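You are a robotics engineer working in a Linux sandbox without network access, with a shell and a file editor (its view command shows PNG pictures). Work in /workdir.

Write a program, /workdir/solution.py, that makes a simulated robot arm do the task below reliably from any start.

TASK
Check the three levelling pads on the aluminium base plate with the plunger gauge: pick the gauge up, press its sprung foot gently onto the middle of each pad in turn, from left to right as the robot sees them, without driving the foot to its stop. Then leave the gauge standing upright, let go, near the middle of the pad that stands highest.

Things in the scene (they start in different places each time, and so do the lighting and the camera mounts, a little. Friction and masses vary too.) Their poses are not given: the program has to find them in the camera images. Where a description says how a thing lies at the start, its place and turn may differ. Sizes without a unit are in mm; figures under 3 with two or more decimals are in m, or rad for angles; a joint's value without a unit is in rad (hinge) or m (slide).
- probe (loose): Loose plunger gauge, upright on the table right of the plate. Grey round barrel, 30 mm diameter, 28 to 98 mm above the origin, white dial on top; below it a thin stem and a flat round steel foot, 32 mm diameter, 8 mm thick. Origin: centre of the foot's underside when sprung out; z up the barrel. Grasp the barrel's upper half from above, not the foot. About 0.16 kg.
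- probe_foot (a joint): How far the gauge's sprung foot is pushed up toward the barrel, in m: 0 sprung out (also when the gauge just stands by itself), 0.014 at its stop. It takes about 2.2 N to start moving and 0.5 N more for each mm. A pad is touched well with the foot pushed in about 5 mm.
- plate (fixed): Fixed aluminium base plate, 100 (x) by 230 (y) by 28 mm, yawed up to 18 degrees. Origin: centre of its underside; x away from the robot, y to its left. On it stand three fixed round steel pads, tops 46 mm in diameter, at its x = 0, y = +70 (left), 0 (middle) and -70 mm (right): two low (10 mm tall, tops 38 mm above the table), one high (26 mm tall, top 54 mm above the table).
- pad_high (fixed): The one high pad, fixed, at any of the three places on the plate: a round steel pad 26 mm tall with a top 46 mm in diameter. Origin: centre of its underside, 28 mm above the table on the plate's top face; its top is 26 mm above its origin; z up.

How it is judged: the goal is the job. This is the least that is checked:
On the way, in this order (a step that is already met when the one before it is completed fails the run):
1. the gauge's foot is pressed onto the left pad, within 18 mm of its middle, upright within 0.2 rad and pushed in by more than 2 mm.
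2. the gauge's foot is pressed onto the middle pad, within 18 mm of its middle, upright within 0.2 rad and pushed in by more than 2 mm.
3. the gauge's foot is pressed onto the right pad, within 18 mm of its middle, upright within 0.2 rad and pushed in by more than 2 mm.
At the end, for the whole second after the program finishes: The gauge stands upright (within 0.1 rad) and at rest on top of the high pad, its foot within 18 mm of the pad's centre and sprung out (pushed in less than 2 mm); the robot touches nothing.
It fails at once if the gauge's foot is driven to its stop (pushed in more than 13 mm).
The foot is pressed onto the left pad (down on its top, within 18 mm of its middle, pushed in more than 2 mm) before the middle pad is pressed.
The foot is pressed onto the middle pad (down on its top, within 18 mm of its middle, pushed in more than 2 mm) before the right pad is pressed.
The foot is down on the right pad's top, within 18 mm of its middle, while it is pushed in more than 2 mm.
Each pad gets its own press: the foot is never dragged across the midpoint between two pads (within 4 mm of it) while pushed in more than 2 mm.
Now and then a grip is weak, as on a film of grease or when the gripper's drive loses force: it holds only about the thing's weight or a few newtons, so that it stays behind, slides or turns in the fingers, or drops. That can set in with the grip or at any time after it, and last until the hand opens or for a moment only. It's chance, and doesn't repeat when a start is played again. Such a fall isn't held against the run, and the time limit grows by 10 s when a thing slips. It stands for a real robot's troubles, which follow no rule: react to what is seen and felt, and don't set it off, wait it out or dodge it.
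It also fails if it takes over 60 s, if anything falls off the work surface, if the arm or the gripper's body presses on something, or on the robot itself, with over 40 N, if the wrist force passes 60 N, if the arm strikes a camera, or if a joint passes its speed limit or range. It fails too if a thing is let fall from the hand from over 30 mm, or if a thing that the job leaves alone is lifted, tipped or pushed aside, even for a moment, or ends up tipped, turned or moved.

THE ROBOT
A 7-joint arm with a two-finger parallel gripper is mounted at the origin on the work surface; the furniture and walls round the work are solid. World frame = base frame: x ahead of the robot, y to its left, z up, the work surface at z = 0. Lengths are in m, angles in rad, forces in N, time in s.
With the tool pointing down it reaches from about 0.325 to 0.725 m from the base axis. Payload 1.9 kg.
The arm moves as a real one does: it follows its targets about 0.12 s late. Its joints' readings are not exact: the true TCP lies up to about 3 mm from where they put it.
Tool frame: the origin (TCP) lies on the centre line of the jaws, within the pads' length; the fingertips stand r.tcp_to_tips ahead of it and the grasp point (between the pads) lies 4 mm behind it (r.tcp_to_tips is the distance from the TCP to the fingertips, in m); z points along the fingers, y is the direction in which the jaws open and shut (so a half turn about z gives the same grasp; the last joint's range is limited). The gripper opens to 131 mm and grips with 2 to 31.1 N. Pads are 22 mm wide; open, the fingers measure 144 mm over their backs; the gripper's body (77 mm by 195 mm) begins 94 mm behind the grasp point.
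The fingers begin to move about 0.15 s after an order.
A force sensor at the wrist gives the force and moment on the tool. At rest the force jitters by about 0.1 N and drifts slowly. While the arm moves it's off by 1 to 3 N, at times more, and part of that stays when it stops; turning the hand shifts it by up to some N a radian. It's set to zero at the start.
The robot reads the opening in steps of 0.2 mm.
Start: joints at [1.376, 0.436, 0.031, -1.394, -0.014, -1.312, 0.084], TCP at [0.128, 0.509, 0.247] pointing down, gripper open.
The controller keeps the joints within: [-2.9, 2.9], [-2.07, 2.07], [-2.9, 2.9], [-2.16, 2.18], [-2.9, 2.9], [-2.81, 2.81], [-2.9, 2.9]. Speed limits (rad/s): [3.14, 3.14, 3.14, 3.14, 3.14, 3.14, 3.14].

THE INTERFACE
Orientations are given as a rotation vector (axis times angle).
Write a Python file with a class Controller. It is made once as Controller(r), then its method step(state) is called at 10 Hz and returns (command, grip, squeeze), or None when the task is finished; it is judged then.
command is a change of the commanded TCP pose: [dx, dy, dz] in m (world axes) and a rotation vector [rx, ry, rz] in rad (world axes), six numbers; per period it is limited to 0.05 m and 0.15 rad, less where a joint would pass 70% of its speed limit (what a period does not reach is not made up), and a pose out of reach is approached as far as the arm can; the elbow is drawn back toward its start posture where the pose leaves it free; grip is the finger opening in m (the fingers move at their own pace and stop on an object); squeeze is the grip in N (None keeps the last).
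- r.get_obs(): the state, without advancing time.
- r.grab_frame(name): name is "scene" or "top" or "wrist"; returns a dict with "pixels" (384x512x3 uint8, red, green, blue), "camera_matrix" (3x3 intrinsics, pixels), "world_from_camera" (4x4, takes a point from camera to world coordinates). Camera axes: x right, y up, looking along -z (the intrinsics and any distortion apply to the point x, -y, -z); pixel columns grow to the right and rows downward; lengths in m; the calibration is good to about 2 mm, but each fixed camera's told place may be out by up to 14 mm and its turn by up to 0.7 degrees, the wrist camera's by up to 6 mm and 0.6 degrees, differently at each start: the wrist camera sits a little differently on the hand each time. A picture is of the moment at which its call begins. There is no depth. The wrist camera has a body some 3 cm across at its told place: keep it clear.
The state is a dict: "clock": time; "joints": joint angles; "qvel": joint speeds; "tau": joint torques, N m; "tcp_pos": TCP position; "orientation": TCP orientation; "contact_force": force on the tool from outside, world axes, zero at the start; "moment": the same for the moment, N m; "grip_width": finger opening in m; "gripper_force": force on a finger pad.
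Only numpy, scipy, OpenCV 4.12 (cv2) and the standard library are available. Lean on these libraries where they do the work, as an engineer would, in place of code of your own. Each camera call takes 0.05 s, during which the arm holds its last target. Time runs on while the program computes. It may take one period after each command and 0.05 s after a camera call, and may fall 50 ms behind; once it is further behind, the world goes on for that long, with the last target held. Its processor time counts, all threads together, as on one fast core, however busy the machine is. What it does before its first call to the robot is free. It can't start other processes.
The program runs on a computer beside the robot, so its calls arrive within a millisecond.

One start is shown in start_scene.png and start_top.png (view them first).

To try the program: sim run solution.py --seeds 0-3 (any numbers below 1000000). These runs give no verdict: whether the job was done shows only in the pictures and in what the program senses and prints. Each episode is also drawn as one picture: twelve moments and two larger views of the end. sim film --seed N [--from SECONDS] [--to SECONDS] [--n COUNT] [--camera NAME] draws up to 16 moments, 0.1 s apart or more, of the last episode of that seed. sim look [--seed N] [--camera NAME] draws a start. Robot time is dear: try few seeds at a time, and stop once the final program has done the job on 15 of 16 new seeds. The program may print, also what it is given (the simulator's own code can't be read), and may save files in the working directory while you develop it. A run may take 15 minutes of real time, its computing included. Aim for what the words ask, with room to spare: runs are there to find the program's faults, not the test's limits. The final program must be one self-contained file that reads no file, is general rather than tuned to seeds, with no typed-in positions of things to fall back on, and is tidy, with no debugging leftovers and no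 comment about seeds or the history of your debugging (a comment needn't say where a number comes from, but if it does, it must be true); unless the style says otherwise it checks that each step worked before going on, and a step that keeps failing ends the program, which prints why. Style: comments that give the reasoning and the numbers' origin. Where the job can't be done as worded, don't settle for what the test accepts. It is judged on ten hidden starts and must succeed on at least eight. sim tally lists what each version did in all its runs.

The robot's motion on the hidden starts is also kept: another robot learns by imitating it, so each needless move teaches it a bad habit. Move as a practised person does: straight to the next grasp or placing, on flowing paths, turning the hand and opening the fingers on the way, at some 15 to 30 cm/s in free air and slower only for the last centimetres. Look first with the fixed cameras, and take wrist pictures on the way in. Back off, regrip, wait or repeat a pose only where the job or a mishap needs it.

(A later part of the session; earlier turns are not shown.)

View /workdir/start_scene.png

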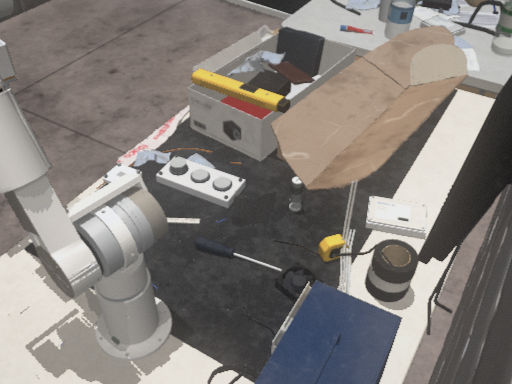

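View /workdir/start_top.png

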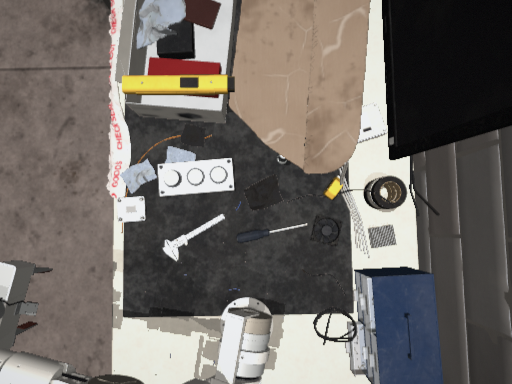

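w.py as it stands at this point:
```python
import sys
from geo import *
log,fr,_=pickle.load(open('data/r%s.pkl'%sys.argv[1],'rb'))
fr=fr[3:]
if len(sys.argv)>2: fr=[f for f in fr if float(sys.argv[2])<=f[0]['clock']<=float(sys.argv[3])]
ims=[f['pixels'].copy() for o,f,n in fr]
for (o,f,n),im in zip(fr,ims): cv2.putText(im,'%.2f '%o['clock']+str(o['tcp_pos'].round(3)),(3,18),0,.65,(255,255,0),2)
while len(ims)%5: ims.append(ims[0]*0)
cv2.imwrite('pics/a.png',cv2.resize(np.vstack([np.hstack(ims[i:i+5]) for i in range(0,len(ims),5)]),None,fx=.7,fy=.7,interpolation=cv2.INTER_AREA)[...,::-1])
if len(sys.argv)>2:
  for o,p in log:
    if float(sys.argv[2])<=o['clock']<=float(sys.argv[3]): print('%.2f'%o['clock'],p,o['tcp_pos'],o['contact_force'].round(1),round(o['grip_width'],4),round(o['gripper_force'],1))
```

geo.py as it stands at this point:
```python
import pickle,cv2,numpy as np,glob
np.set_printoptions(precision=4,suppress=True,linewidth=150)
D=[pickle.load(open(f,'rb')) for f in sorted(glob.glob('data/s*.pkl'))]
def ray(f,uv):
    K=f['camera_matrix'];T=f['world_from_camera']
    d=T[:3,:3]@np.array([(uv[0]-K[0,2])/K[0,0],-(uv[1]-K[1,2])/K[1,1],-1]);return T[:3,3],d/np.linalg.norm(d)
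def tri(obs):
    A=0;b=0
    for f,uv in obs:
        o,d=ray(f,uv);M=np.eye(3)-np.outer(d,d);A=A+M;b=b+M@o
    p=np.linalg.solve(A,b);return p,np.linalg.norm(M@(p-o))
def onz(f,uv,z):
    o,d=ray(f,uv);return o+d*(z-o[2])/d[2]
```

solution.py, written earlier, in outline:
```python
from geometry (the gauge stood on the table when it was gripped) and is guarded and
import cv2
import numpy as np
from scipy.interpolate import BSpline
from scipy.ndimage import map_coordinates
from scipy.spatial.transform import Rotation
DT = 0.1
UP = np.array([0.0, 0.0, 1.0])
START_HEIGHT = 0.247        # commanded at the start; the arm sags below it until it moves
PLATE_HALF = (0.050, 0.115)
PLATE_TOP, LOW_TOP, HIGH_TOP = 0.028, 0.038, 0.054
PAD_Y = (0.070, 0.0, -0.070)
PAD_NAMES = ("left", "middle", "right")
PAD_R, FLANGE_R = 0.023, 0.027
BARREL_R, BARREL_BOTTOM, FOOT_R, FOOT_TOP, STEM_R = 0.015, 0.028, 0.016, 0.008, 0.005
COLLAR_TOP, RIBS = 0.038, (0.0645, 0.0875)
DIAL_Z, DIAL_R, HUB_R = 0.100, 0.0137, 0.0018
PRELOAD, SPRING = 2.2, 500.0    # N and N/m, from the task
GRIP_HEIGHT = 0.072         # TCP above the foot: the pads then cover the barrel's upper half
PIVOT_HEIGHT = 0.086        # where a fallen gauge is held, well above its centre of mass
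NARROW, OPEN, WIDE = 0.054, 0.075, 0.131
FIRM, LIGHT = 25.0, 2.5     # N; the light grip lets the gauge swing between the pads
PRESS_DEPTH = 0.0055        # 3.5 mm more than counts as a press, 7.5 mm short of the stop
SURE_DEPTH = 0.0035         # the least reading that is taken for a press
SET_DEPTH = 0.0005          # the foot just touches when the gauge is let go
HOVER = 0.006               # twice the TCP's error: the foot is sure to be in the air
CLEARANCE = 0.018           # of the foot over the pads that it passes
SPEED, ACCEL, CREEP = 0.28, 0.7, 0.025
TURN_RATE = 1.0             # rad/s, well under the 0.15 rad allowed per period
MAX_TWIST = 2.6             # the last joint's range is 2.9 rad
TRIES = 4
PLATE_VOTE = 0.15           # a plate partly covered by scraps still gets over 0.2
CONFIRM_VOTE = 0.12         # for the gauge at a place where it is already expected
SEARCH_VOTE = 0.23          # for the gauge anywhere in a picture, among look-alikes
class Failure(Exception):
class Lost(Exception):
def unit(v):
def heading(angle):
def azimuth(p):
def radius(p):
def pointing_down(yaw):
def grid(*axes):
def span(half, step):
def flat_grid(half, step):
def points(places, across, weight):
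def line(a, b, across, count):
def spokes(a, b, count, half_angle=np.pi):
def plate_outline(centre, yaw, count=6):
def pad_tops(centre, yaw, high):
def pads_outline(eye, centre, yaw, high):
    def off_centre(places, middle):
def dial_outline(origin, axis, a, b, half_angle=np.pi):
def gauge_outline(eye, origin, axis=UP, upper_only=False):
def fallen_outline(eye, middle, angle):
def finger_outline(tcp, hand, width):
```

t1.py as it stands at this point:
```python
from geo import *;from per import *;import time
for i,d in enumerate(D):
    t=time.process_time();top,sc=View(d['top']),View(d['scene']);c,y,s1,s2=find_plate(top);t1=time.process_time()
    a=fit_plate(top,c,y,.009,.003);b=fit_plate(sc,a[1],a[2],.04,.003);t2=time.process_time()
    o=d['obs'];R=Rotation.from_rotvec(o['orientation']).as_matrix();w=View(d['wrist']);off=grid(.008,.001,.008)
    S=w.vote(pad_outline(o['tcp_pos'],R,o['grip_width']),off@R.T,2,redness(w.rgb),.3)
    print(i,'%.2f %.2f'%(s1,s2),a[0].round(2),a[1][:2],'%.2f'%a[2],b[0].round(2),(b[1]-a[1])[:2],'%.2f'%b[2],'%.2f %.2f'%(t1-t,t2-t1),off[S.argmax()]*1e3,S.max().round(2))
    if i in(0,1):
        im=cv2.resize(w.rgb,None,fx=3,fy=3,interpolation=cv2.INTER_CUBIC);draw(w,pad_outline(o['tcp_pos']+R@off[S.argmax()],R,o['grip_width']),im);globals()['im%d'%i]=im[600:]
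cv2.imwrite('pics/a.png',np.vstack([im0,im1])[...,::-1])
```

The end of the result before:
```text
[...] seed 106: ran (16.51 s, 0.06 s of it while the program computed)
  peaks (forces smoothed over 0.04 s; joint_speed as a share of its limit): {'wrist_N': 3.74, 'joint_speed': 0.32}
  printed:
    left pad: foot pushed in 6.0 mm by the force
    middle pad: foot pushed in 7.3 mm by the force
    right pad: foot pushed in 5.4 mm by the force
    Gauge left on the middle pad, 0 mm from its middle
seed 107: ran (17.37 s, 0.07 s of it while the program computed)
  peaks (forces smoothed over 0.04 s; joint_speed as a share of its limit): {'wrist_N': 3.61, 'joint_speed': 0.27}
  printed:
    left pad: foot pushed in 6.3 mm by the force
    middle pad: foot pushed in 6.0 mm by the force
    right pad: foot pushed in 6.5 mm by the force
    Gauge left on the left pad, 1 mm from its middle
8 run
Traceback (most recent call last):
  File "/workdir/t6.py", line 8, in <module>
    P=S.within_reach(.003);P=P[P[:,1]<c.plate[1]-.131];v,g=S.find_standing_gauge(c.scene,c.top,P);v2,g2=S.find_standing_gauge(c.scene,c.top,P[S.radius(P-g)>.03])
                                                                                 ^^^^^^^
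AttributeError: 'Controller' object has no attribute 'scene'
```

```bash
cd /workdir; sim run solution.py --seeds 108-115 | grep -v drawn; python3 - <<'E'
import cv2,glob,numpy as np
ims=[]
for s in range(100,116):
    im=cv2.imread(sorted(glob.glob('pics/film_*_%d.png'%s))[-1]);a=cv2.resize(im[675:,:600],(480,360));cv2.putText(a,str(s),(400,30),0,.9,(0,255,255),2);ims.append(a)
cv2.imwrite('pics/a.png',np.vstack([np.hstack(ims[i:i+4]) for i in range(0,16,4)]))
E
cp $(ls pics/film_*_109.png) pics/b.png
```

View /workdir/pics/a.png

View /workdir/pics/b.png

```text
seed 108: ran (16.93 s, 0.08 s of it while the program computed)
  peaks (forces smoothed over 0.04 s; joint_speed as a share of its limit): {'wrist_N': 5.26, 'joint_speed': 0.38}
  printed:
    left pad: foot pushed in 6.8 mm by the force
    middle pad: foot pushed in 6.2 mm by the force
    right pad: foot pushed in 4.7 mm by the force
    Gauge left on the left pad, 1 mm from its middle
seed 109: ran (17.28 s, 0.08 s of it while the program computed)
  peaks (forces smoothed over 0.04 s; joint_speed as a share of its limit): {'wrist_N': 3.67, 'joint_speed': 0.33}
  printed:
    left pad: foot pushed in 6.2 mm by the force
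    middle pad: foot pushed in 5.5 mm by the force
    right pad: foot pushed in 6.0 mm by the force
    Gauge left on the left pad, 1 mm from its middle
seed 110: ran (16.01 s, 0.06 s of it while the program computed)
  peaks (forces smoothed over 0.04 s; joint_speed as a share of its limit): {'wrist_N': 3.37, 'joint_speed': 0.32}
  printed:
    left pad: foot pushed in 5.5 mm by the force
    middle pad: foot pushed in 5.1 mm by the force
    right pad: foot pushed in 6.8 mm by the force
    Gauge left on the middle pad, 1 mm from its middle
seed 111: ran (16.25 s, 0.1 s of it while the program computed)
  peaks (forces smoothed over 0.04 s; joint_speed as a share of its limit): {'wrist_N': 3.53, 'joint_speed': 0.34}
  printed:
    left pad: foot pushed in 5.5 mm by the force
    middle pad: foot pushed in 6.0 mm by the force
    right pad: foot pushed in 6.1 mm by the force
    Gauge left on the right pad, 1 mm from its middle
seed 112: ran (16.88 s, 0.08 s of it while the program computed)
  peaks (forces smoothed over 0.04 s; joint_speed as a share of its limit): {'wrist_N': 3.78, 'joint_speed': 0.27}
  printed:
    left pad: foot pushed in 7.5 mm by the force
    middle pad: foot pushed in 4.9 mm by the force
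    right pad: foot pushed in 6.9 mm by the force
    Gauge left on the middle pad, 1 mm from its middle
seed 113: ran (14.9 s)
  peaks (forces smoothed over 0.04 s; joint_speed as a share of its limit): {'wrist_N': 3.2, 'joint_speed': 0.41}
  printed:
    left pad: foot pushed in 5.5 mm by the force
    middle pad: foot pushed in 4.9 mm by the force
    right pad: foot pushed in 4.5 mm by the force
    Gauge left on the right pad, 2 mm from its middle
seed 114: ran (17.01 s, 0.06 s of it while the program computed)
  peaks (forces smoothed over 0.04 s; joint_speed as a share of its limit): {'wrist_N': 3.5, 'joint_speed': 0.3}
  printed:
    left pad: foot pushed in 6.6 mm by the force
    middle pad: foot pushed in 5.0 mm by the force
    right pad: foot pushed in 6.6 mm by the force
    Gauge left on the middle pad, 1 mm from its middle
seed 115: ran (16.01 s, 0.06 s of it while the program computed)
  peaks (forces smoothed over 0.04 s; joint_speed as a share of its limit): {'wrist_N': 3.57, 'joint_speed': 0.36}
  printed:
    left pad: foot pushed in 6.5 mm by the force
    middle pad: foot pushed in 4.2 mm by the force
    right pad: foot pushed in 6.1 mm by the force
    Gauge left on the right pad, 0 mm from its middle
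8 run
```

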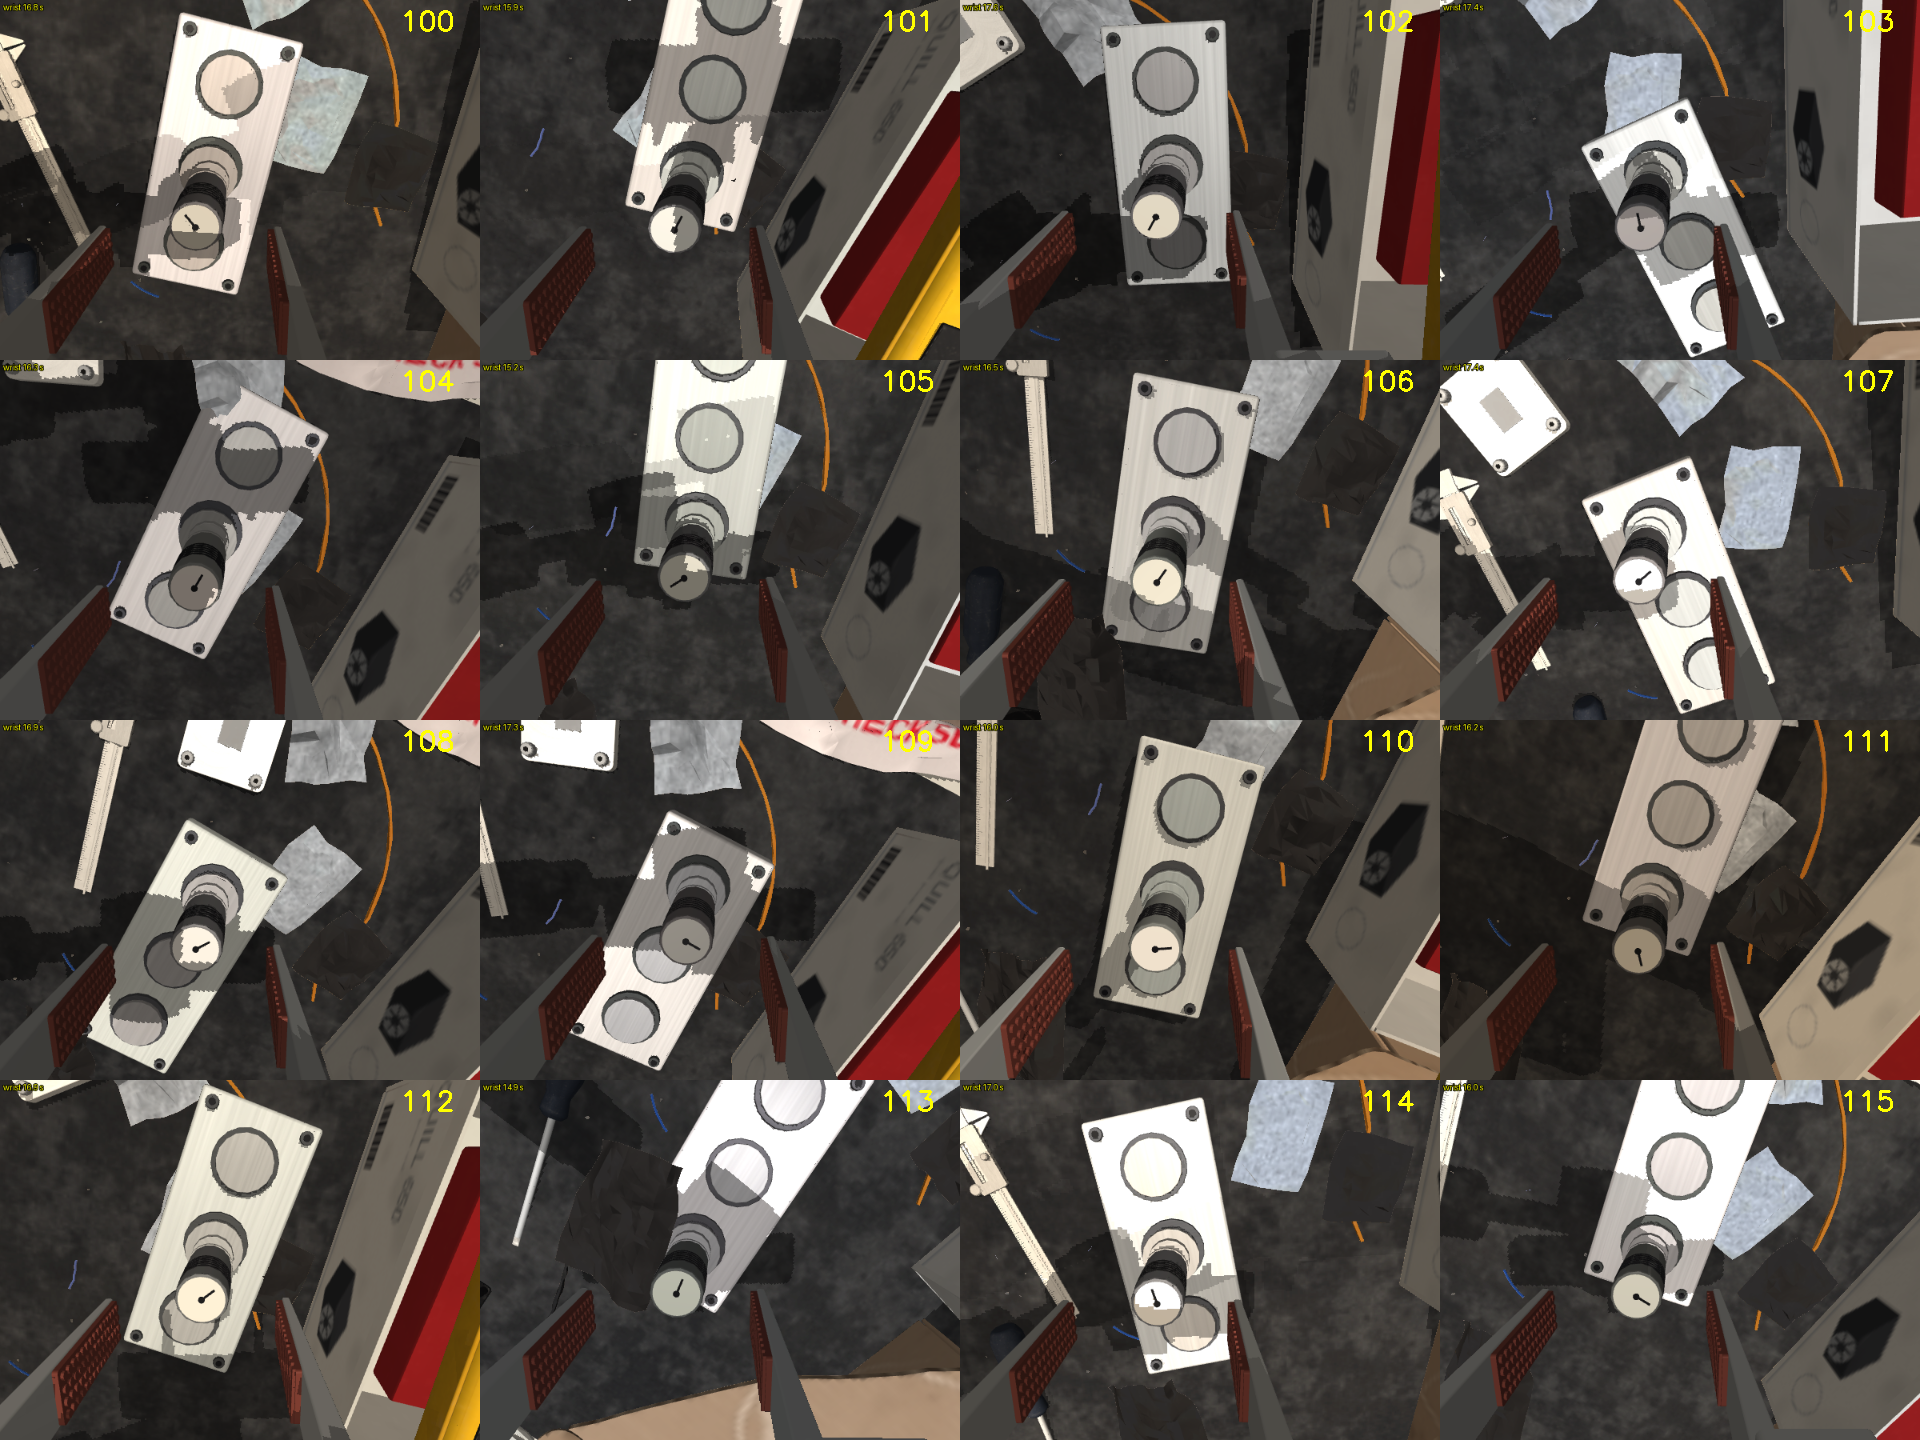

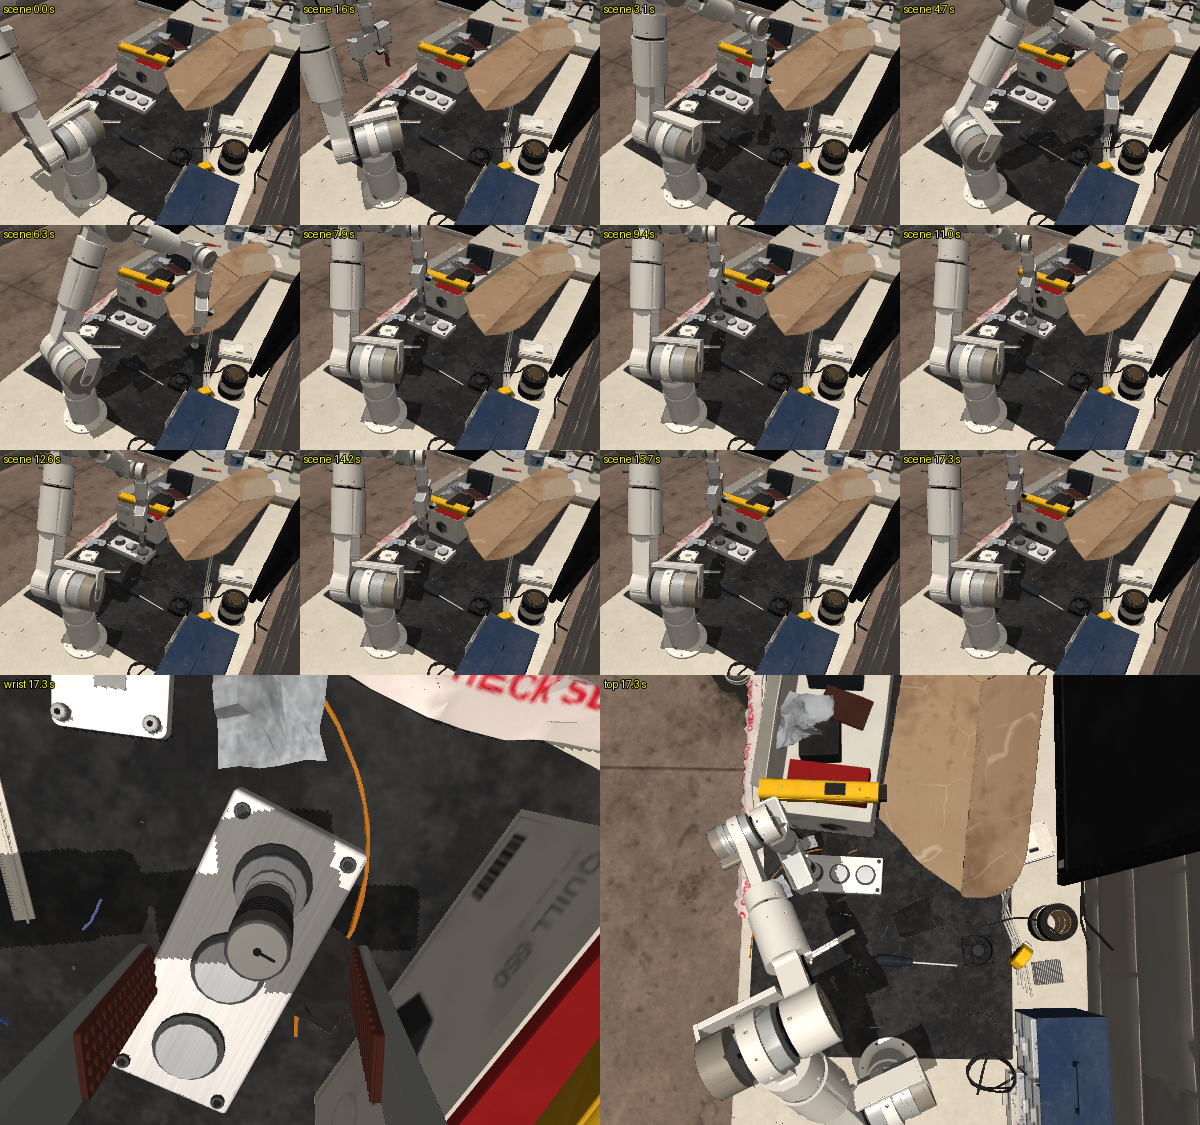

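```bash
cd /workdir; cat solution.py dev_tail.py > dev.py; sim run dev.py --seeds 108,111 | grep -v drawn | tee o.txt; set -- $(grep -o "tag [0-9]*" o.txt | cut -c5-); python3 w.py $1 3.5 9.5 | awk 'NR<30'; python3 - $2 <<'E'
import sys
from geo import *;from solution import *
log,fr,err=pickle.load(open('data/r%s.pkl'%sys.argv[1],'rb'))
ims=[]
for o,f,n in fr[:12]:
    p=f['pixels'].copy();p[View(f).hidden]=(0,255,0);ims.append(p)
cv2.imwrite('pics/b.png',np.vstack([np.hstack(ims[i:i+4]) for i in (0,4,8)])[...,::-1])
E
```

View /workdir/pics/b.png

```text
seed 108: ran (17.06 s, 0.06 s of it while the program computed)
  peaks (forces smoothed over 0.04 s; joint_speed as a share of its limit): {'wrist_N': 5.26, 'joint_speed': 0.38}
  printed:
       plate [0.4355 0.085 ] -0.02 [0.39 0.27 0.26]
       plate [0.4355 0.085 ] -0.02 [0.35 0.24 0.23]
       gauge 0.16 0.16 [ 0.489 -0.184  0.   ] [3. 1.]
       gauge 0.30 0.30 [ 0.489 -0.184  0.   ] [3. 1.]
       gauge 0.22 0.30 [ 0.489 -0.183  0.   ] [3. 2.]
       hold 0.00 [-2.  -1.  -0.8] 0.00
       hold 0.18 [-2.   0.  -0.8] 0.00
       hold 0.35 [-2.   0.   1.2] 0.02
       hold 0.31 [-2.   0.   1.2] 0.02
       hold 0.31 [-2.   0.   1.2] 0.00
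       hold 0.31 [-2.   0.   1.2] 0.00
    left pad: foot pushed in 7.0 mm by the force
       hold 0.30 [-2.   0.   1.2] 0.00
       hold 0.31 [-2.   0.   1.2] 0.02
    middle pad: foot pushed in 6.3 mm by the force
       hold 0.31 [-2.   0.   1.2] 0.02
       hold 0.32 [-2.   0.   1.2] 0.02
    right pad: foot pushed in 5.1 mm by the force
       hold 0.32 [-2.   0.   1.2] 0.02
       hold 0.31 [-2.   0.   1.2] 0.00
       gauge 0.40 0.40 [0.4359 0.155  0.054 ] [-1.  0.]
    Gauge left on the left pad, 1 mm from its middle
    tag 92687 err [ 4.  0. -4.] high 0
seed 111: ran (16.37 s, 0.07 s of it while the program computed)
  peaks (forces smoothed over 0.04 s; joint_speed as a share of its limit): {'wrist_N': 3.53, 'joint_speed': 0.34}
  printed:
       plate [0.4545 0.196 ] 0.14 [0.2  0.19 0.25]
       plate [0.4535 0.197 ] 0.14 [0.21 0.21 0.29]
       gauge 0.09 0.09 [ 0.4845 -0.2745  0.    ] [2. 7.]
       gauge 0.14 0.14 [ 0.4845 -0.2755  0.    ] [2. 6.]
       gauge 0.10 0.14 [ 0.4845 -0.2755  0.    ] [2. 6.]
       gauge 0.07 0.14 [ 0.4845 -0.2755  0.    ] [2. 6.]
       gauge 0.05 0.14 [ 0.4845 -0.2755  0.    ] [2. 6.]
       hold 0.00 [-2.  -1.  -0.8] 0.00
       hold 0.00 [-2.  -1.  -0.8] 0.00
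       hold 0.20 [-3.   0.5 -0.8] -0.00
    left pad: foot pushed in 6.3 mm by the force
    middle pad: foot pushed in 5.1 mm by the force
    right pad: foot pushed in 4.9 mm by the force
       gauge 0.43 0.43 [0.4631 0.1262 0.054 ] [-1. -1.]
    Gauge left on the right pad, 1 mm from its middle
    tag 45017 err [ 2. -2.  0.] high 2
2 run
3.51 [ 0.4833 -0.1762  0.1441] [ 0.4665 -0.1445  0.149 ] [ 0.8  0.4 -0.8] 0.131 0.0
3.61 [ 0.4872 -0.1822  0.1353] [ 0.476 -0.163  0.147] [ 1.2 -0.9 -1.2] 0.131 0.0
3.76 [ 0.4885 -0.1839  0.1205] [ 0.4832 -0.1768  0.142 ] [ 0.5 -0.7  0.4] 0.1177 0.0
3.86 [ 0.4886 -0.1837  0.1018] [ 0.4884 -0.181   0.1349] [ 0.6 -1.6  0.8] 0.0972 0.0
3.96 [ 0.4887 -0.1835  0.0888] [ 0.4901 -0.1835  0.1207] [ 0.3 -0.5  0.8] 0.0791 0.0
4.06 [ 0.4888 -0.1834  0.0813] [ 0.4899 -0.183   0.103 ] [0.6 0.9 0.1] 0.0756 0.0
4.16 [ 0.4889 -0.1832  0.0754] [ 0.4897 -0.1826  0.0894] [ 0.  -1.1  0.2] 0.075 0.0
4.26 [ 0.489 -0.183  0.072] [ 0.4901 -0.1827  0.0814] [ 0.  -0.4 -0.1] 0.075 0.0
4.36 [ 0.489 -0.183  0.072] [ 0.4904 -0.1829  0.0758] [ 0.7 -0.3 -0.3] 0.075 0.0
4.46 [ 0.489 -0.183  0.072] [ 0.4903 -0.1827  0.0723] [-0.3 -0.4 -0.1] 0.075 0.0
4.56 [ 0.489 -0.183  0.072] [ 0.4905 -0.1829  0.0718] [ 0.5 -0.4 -0. ] 0.0703 0.0
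4.66 [ 0.489 -0.183  0.072] [ 0.4902 -0.1829  0.0711] [ 0.3 -0.7 -0.1] 0.0518 0.0
4.76 [ 0.489 -0.183  0.072] [ 0.4901 -0.183   0.0712] [-0.4 -0.7  0.4] 0.0306 0.1
4.86 [ 0.4902 -0.1829  0.0747] [ 0.4902 -0.1829  0.0712] [ 0.3 -0.5 -0.9] 0.0295 25.0
5.01 [ 0.4902 -0.1829  0.0848] [ 0.4901 -0.1827  0.0714] [ 0.2 -0.6 -1.7] 0.0295 25.0
5.11 [ 0.4902 -0.1829  0.1016] [ 0.4889 -0.1821  0.0745] [ 0.  -0.4 -2.3] 0.0295 25.0
5.21 [ 0.4902 -0.1829  0.1235] [ 0.4891 -0.1825  0.0845] [-0.1  0.6 -2.1] 0.0295 25.0
5.31 [ 0.49   -0.1815  0.1402] [ 0.4898 -0.1827  0.1013] [-0.1 -1.6 -1.8] 0.0295 25.0
5.41 [ 0.4888 -0.1751  0.1495] [ 0.4903 -0.1829  0.1219] [ 1.9 -0.4 -1.8] 0.0295 25.0
5.56 [ 0.487  -0.1642  0.1532] [ 0.4907 -0.1821  0.142 ] [ 0.5 -1.1 -0.8] 0.0295 25.0
5.66 [ 0.4841 -0.1469  0.1532] [ 0.488 -0.176  0.148] [ 1.3 -1.1 -2.6] 0.0295 25.0
5.76 [ 0.4803 -0.1229  0.1532] [ 0.4876 -0.1649  0.1531] [ 0.8 -1.1 -0.6] 0.0295 25.0
5.86 [ 0.4759 -0.0956  0.1532] [ 0.4838 -0.1474  0.1532] [ 1.9 -1.3 -1.9] 0.0295 25.0
5.96 [ 0.4716 -0.0684  0.1532] [ 0.4804 -0.124   0.1535] [ 1.4  1.2 -2.2] 0.0295 25.0
6.06 [ 0.4672 -0.0411  0.1532] [ 0.4763 -0.0971  0.1538] [ 0.8  0.9 -1.4] 0.0295 25.0
6.16 [ 0.4629 -0.0139  0.1532] [ 0.4721 -0.0697  0.154 ] [-1.1 -0.7 -3.1] 0.0295 25.0
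6.31 [0.4586 0.0133 0.1532] [ 0.4676 -0.0374  0.1543] [ 1.8  0.1 -2. ] 0.0295 25.0
6.41 [0.4543 0.0405 0.1532] [ 0.4628 -0.0164  0.1542] [ 2.  -1.2 -2.1] 0.0295 25.0
6.51 [0.45   0.0677 0.1532] [0.4591 0.0121 0.1542] [ 1.5 -0.9 -2.4] 0.0295 25.0
```

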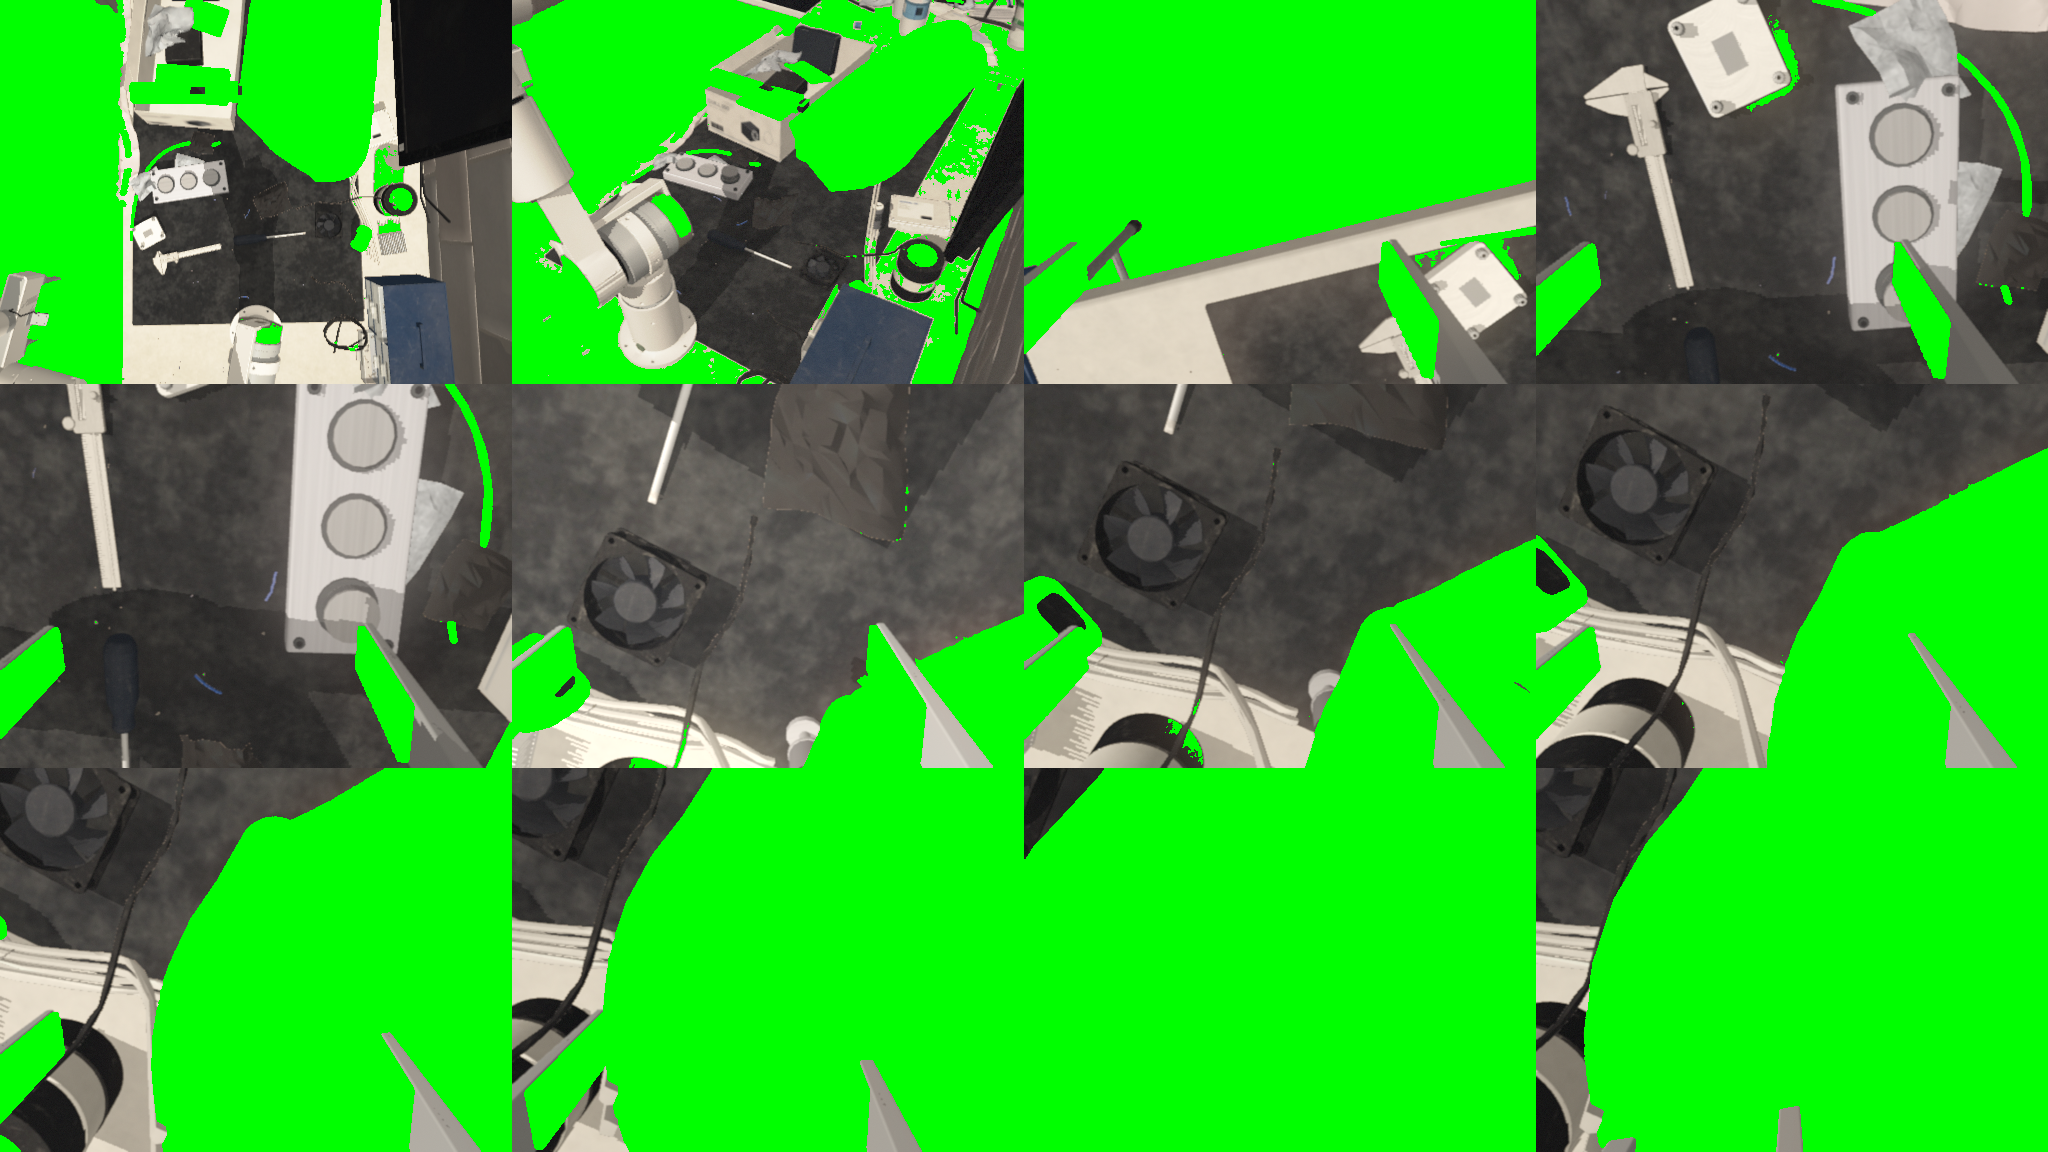

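```bash
cd /workdir; python3 - <<'E'
from geo import *
log,_,_=pickle.load(open('data/r92687.pkl','rb'))
for o,p in sorted(log,key=lambda x:-np.linalg.norm(x[0]['contact_force']))[:5]: print(round(o['clock'],2),o['tcp_pos'],o['contact_force'].round(1))
E
sim tally | tail -30; grep -n "open(\|seed\|note\|pickle" solution.py
```

```text
8.71 [0.4364 0.1568 0.1173] [-0.5 -0.8  5. ]
8.61 [0.4364 0.1568 0.1173] [-0.5 -0.8  5. ]
8.51 [0.4364 0.1567 0.1175] [-0.5 -1.   4.9]
8.86 [0.4364 0.1567 0.1173] [-0.2 -0.6  4.7]
8.41 [0.4364 0.1567 0.1182] [-0.2 -0.9  3.8]
version 1, grab.py: 32 runs, on seeds 0-31; peak wrist force 0 N, highest fall 0 mm, largest shift of a thing to be left alone 0 mm
version 2, ex.py: 1 runs, on seeds 6; peak wrist force 2 N, highest fall 0 mm, largest shift of a thing to be left alone 0 mm
version 3, ex.py: 1 runs, on seeds 21; peak wrist force 5 N, highest fall 0 mm, largest shift of a thing to be left alone 0 mm
version 4, dev.py: 3 runs, on seeds 6,12-13; peak wrist force 4 N, highest fall 2 mm, largest shift of a thing to be left alone 0 mm
version 5, dev.py: 6 runs, on seeds 0-5; peak wrist force 4 N, highest fall 0 mm, largest shift of a thing to be left alone 0 mm
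version 6, dev2.py: 6 runs, on seeds 2-5,7-8; peak wrist force 3 N, highest fall 56 mm, largest shift of a thing to be left alone 79 mm
version 7, dev2.py: 3 runs, on seeds 2,4,8; peak wrist force 4 N, highest fall 61 mm, largest shift of a thing to be left alone 3 mm
version 8, dev.py: 8 runs, on seeds 9,14,18,22,26-27,30-31; peak wrist force 4 N, highest fall 0 mm, largest shift of a thing to be left alone 0 mm
version 9, dev2.py: 4 runs, on seeds 3,5-7; peak wrist force 4 N, highest fall 0 mm, largest shift of a thing to be left alone 0 mm
version 10, solution.py as it stands: 16 runs, on seeds 100-115; peak wrist force 5 N, highest fall 0 mm, largest shift of a thing to be left alone 0 mm
version 11, dev.py: 2 runs, on seeds 108,111; peak wrist force 5 N, highest fall 0 mm, largest shift of a thing to be left alone 0 mm
```

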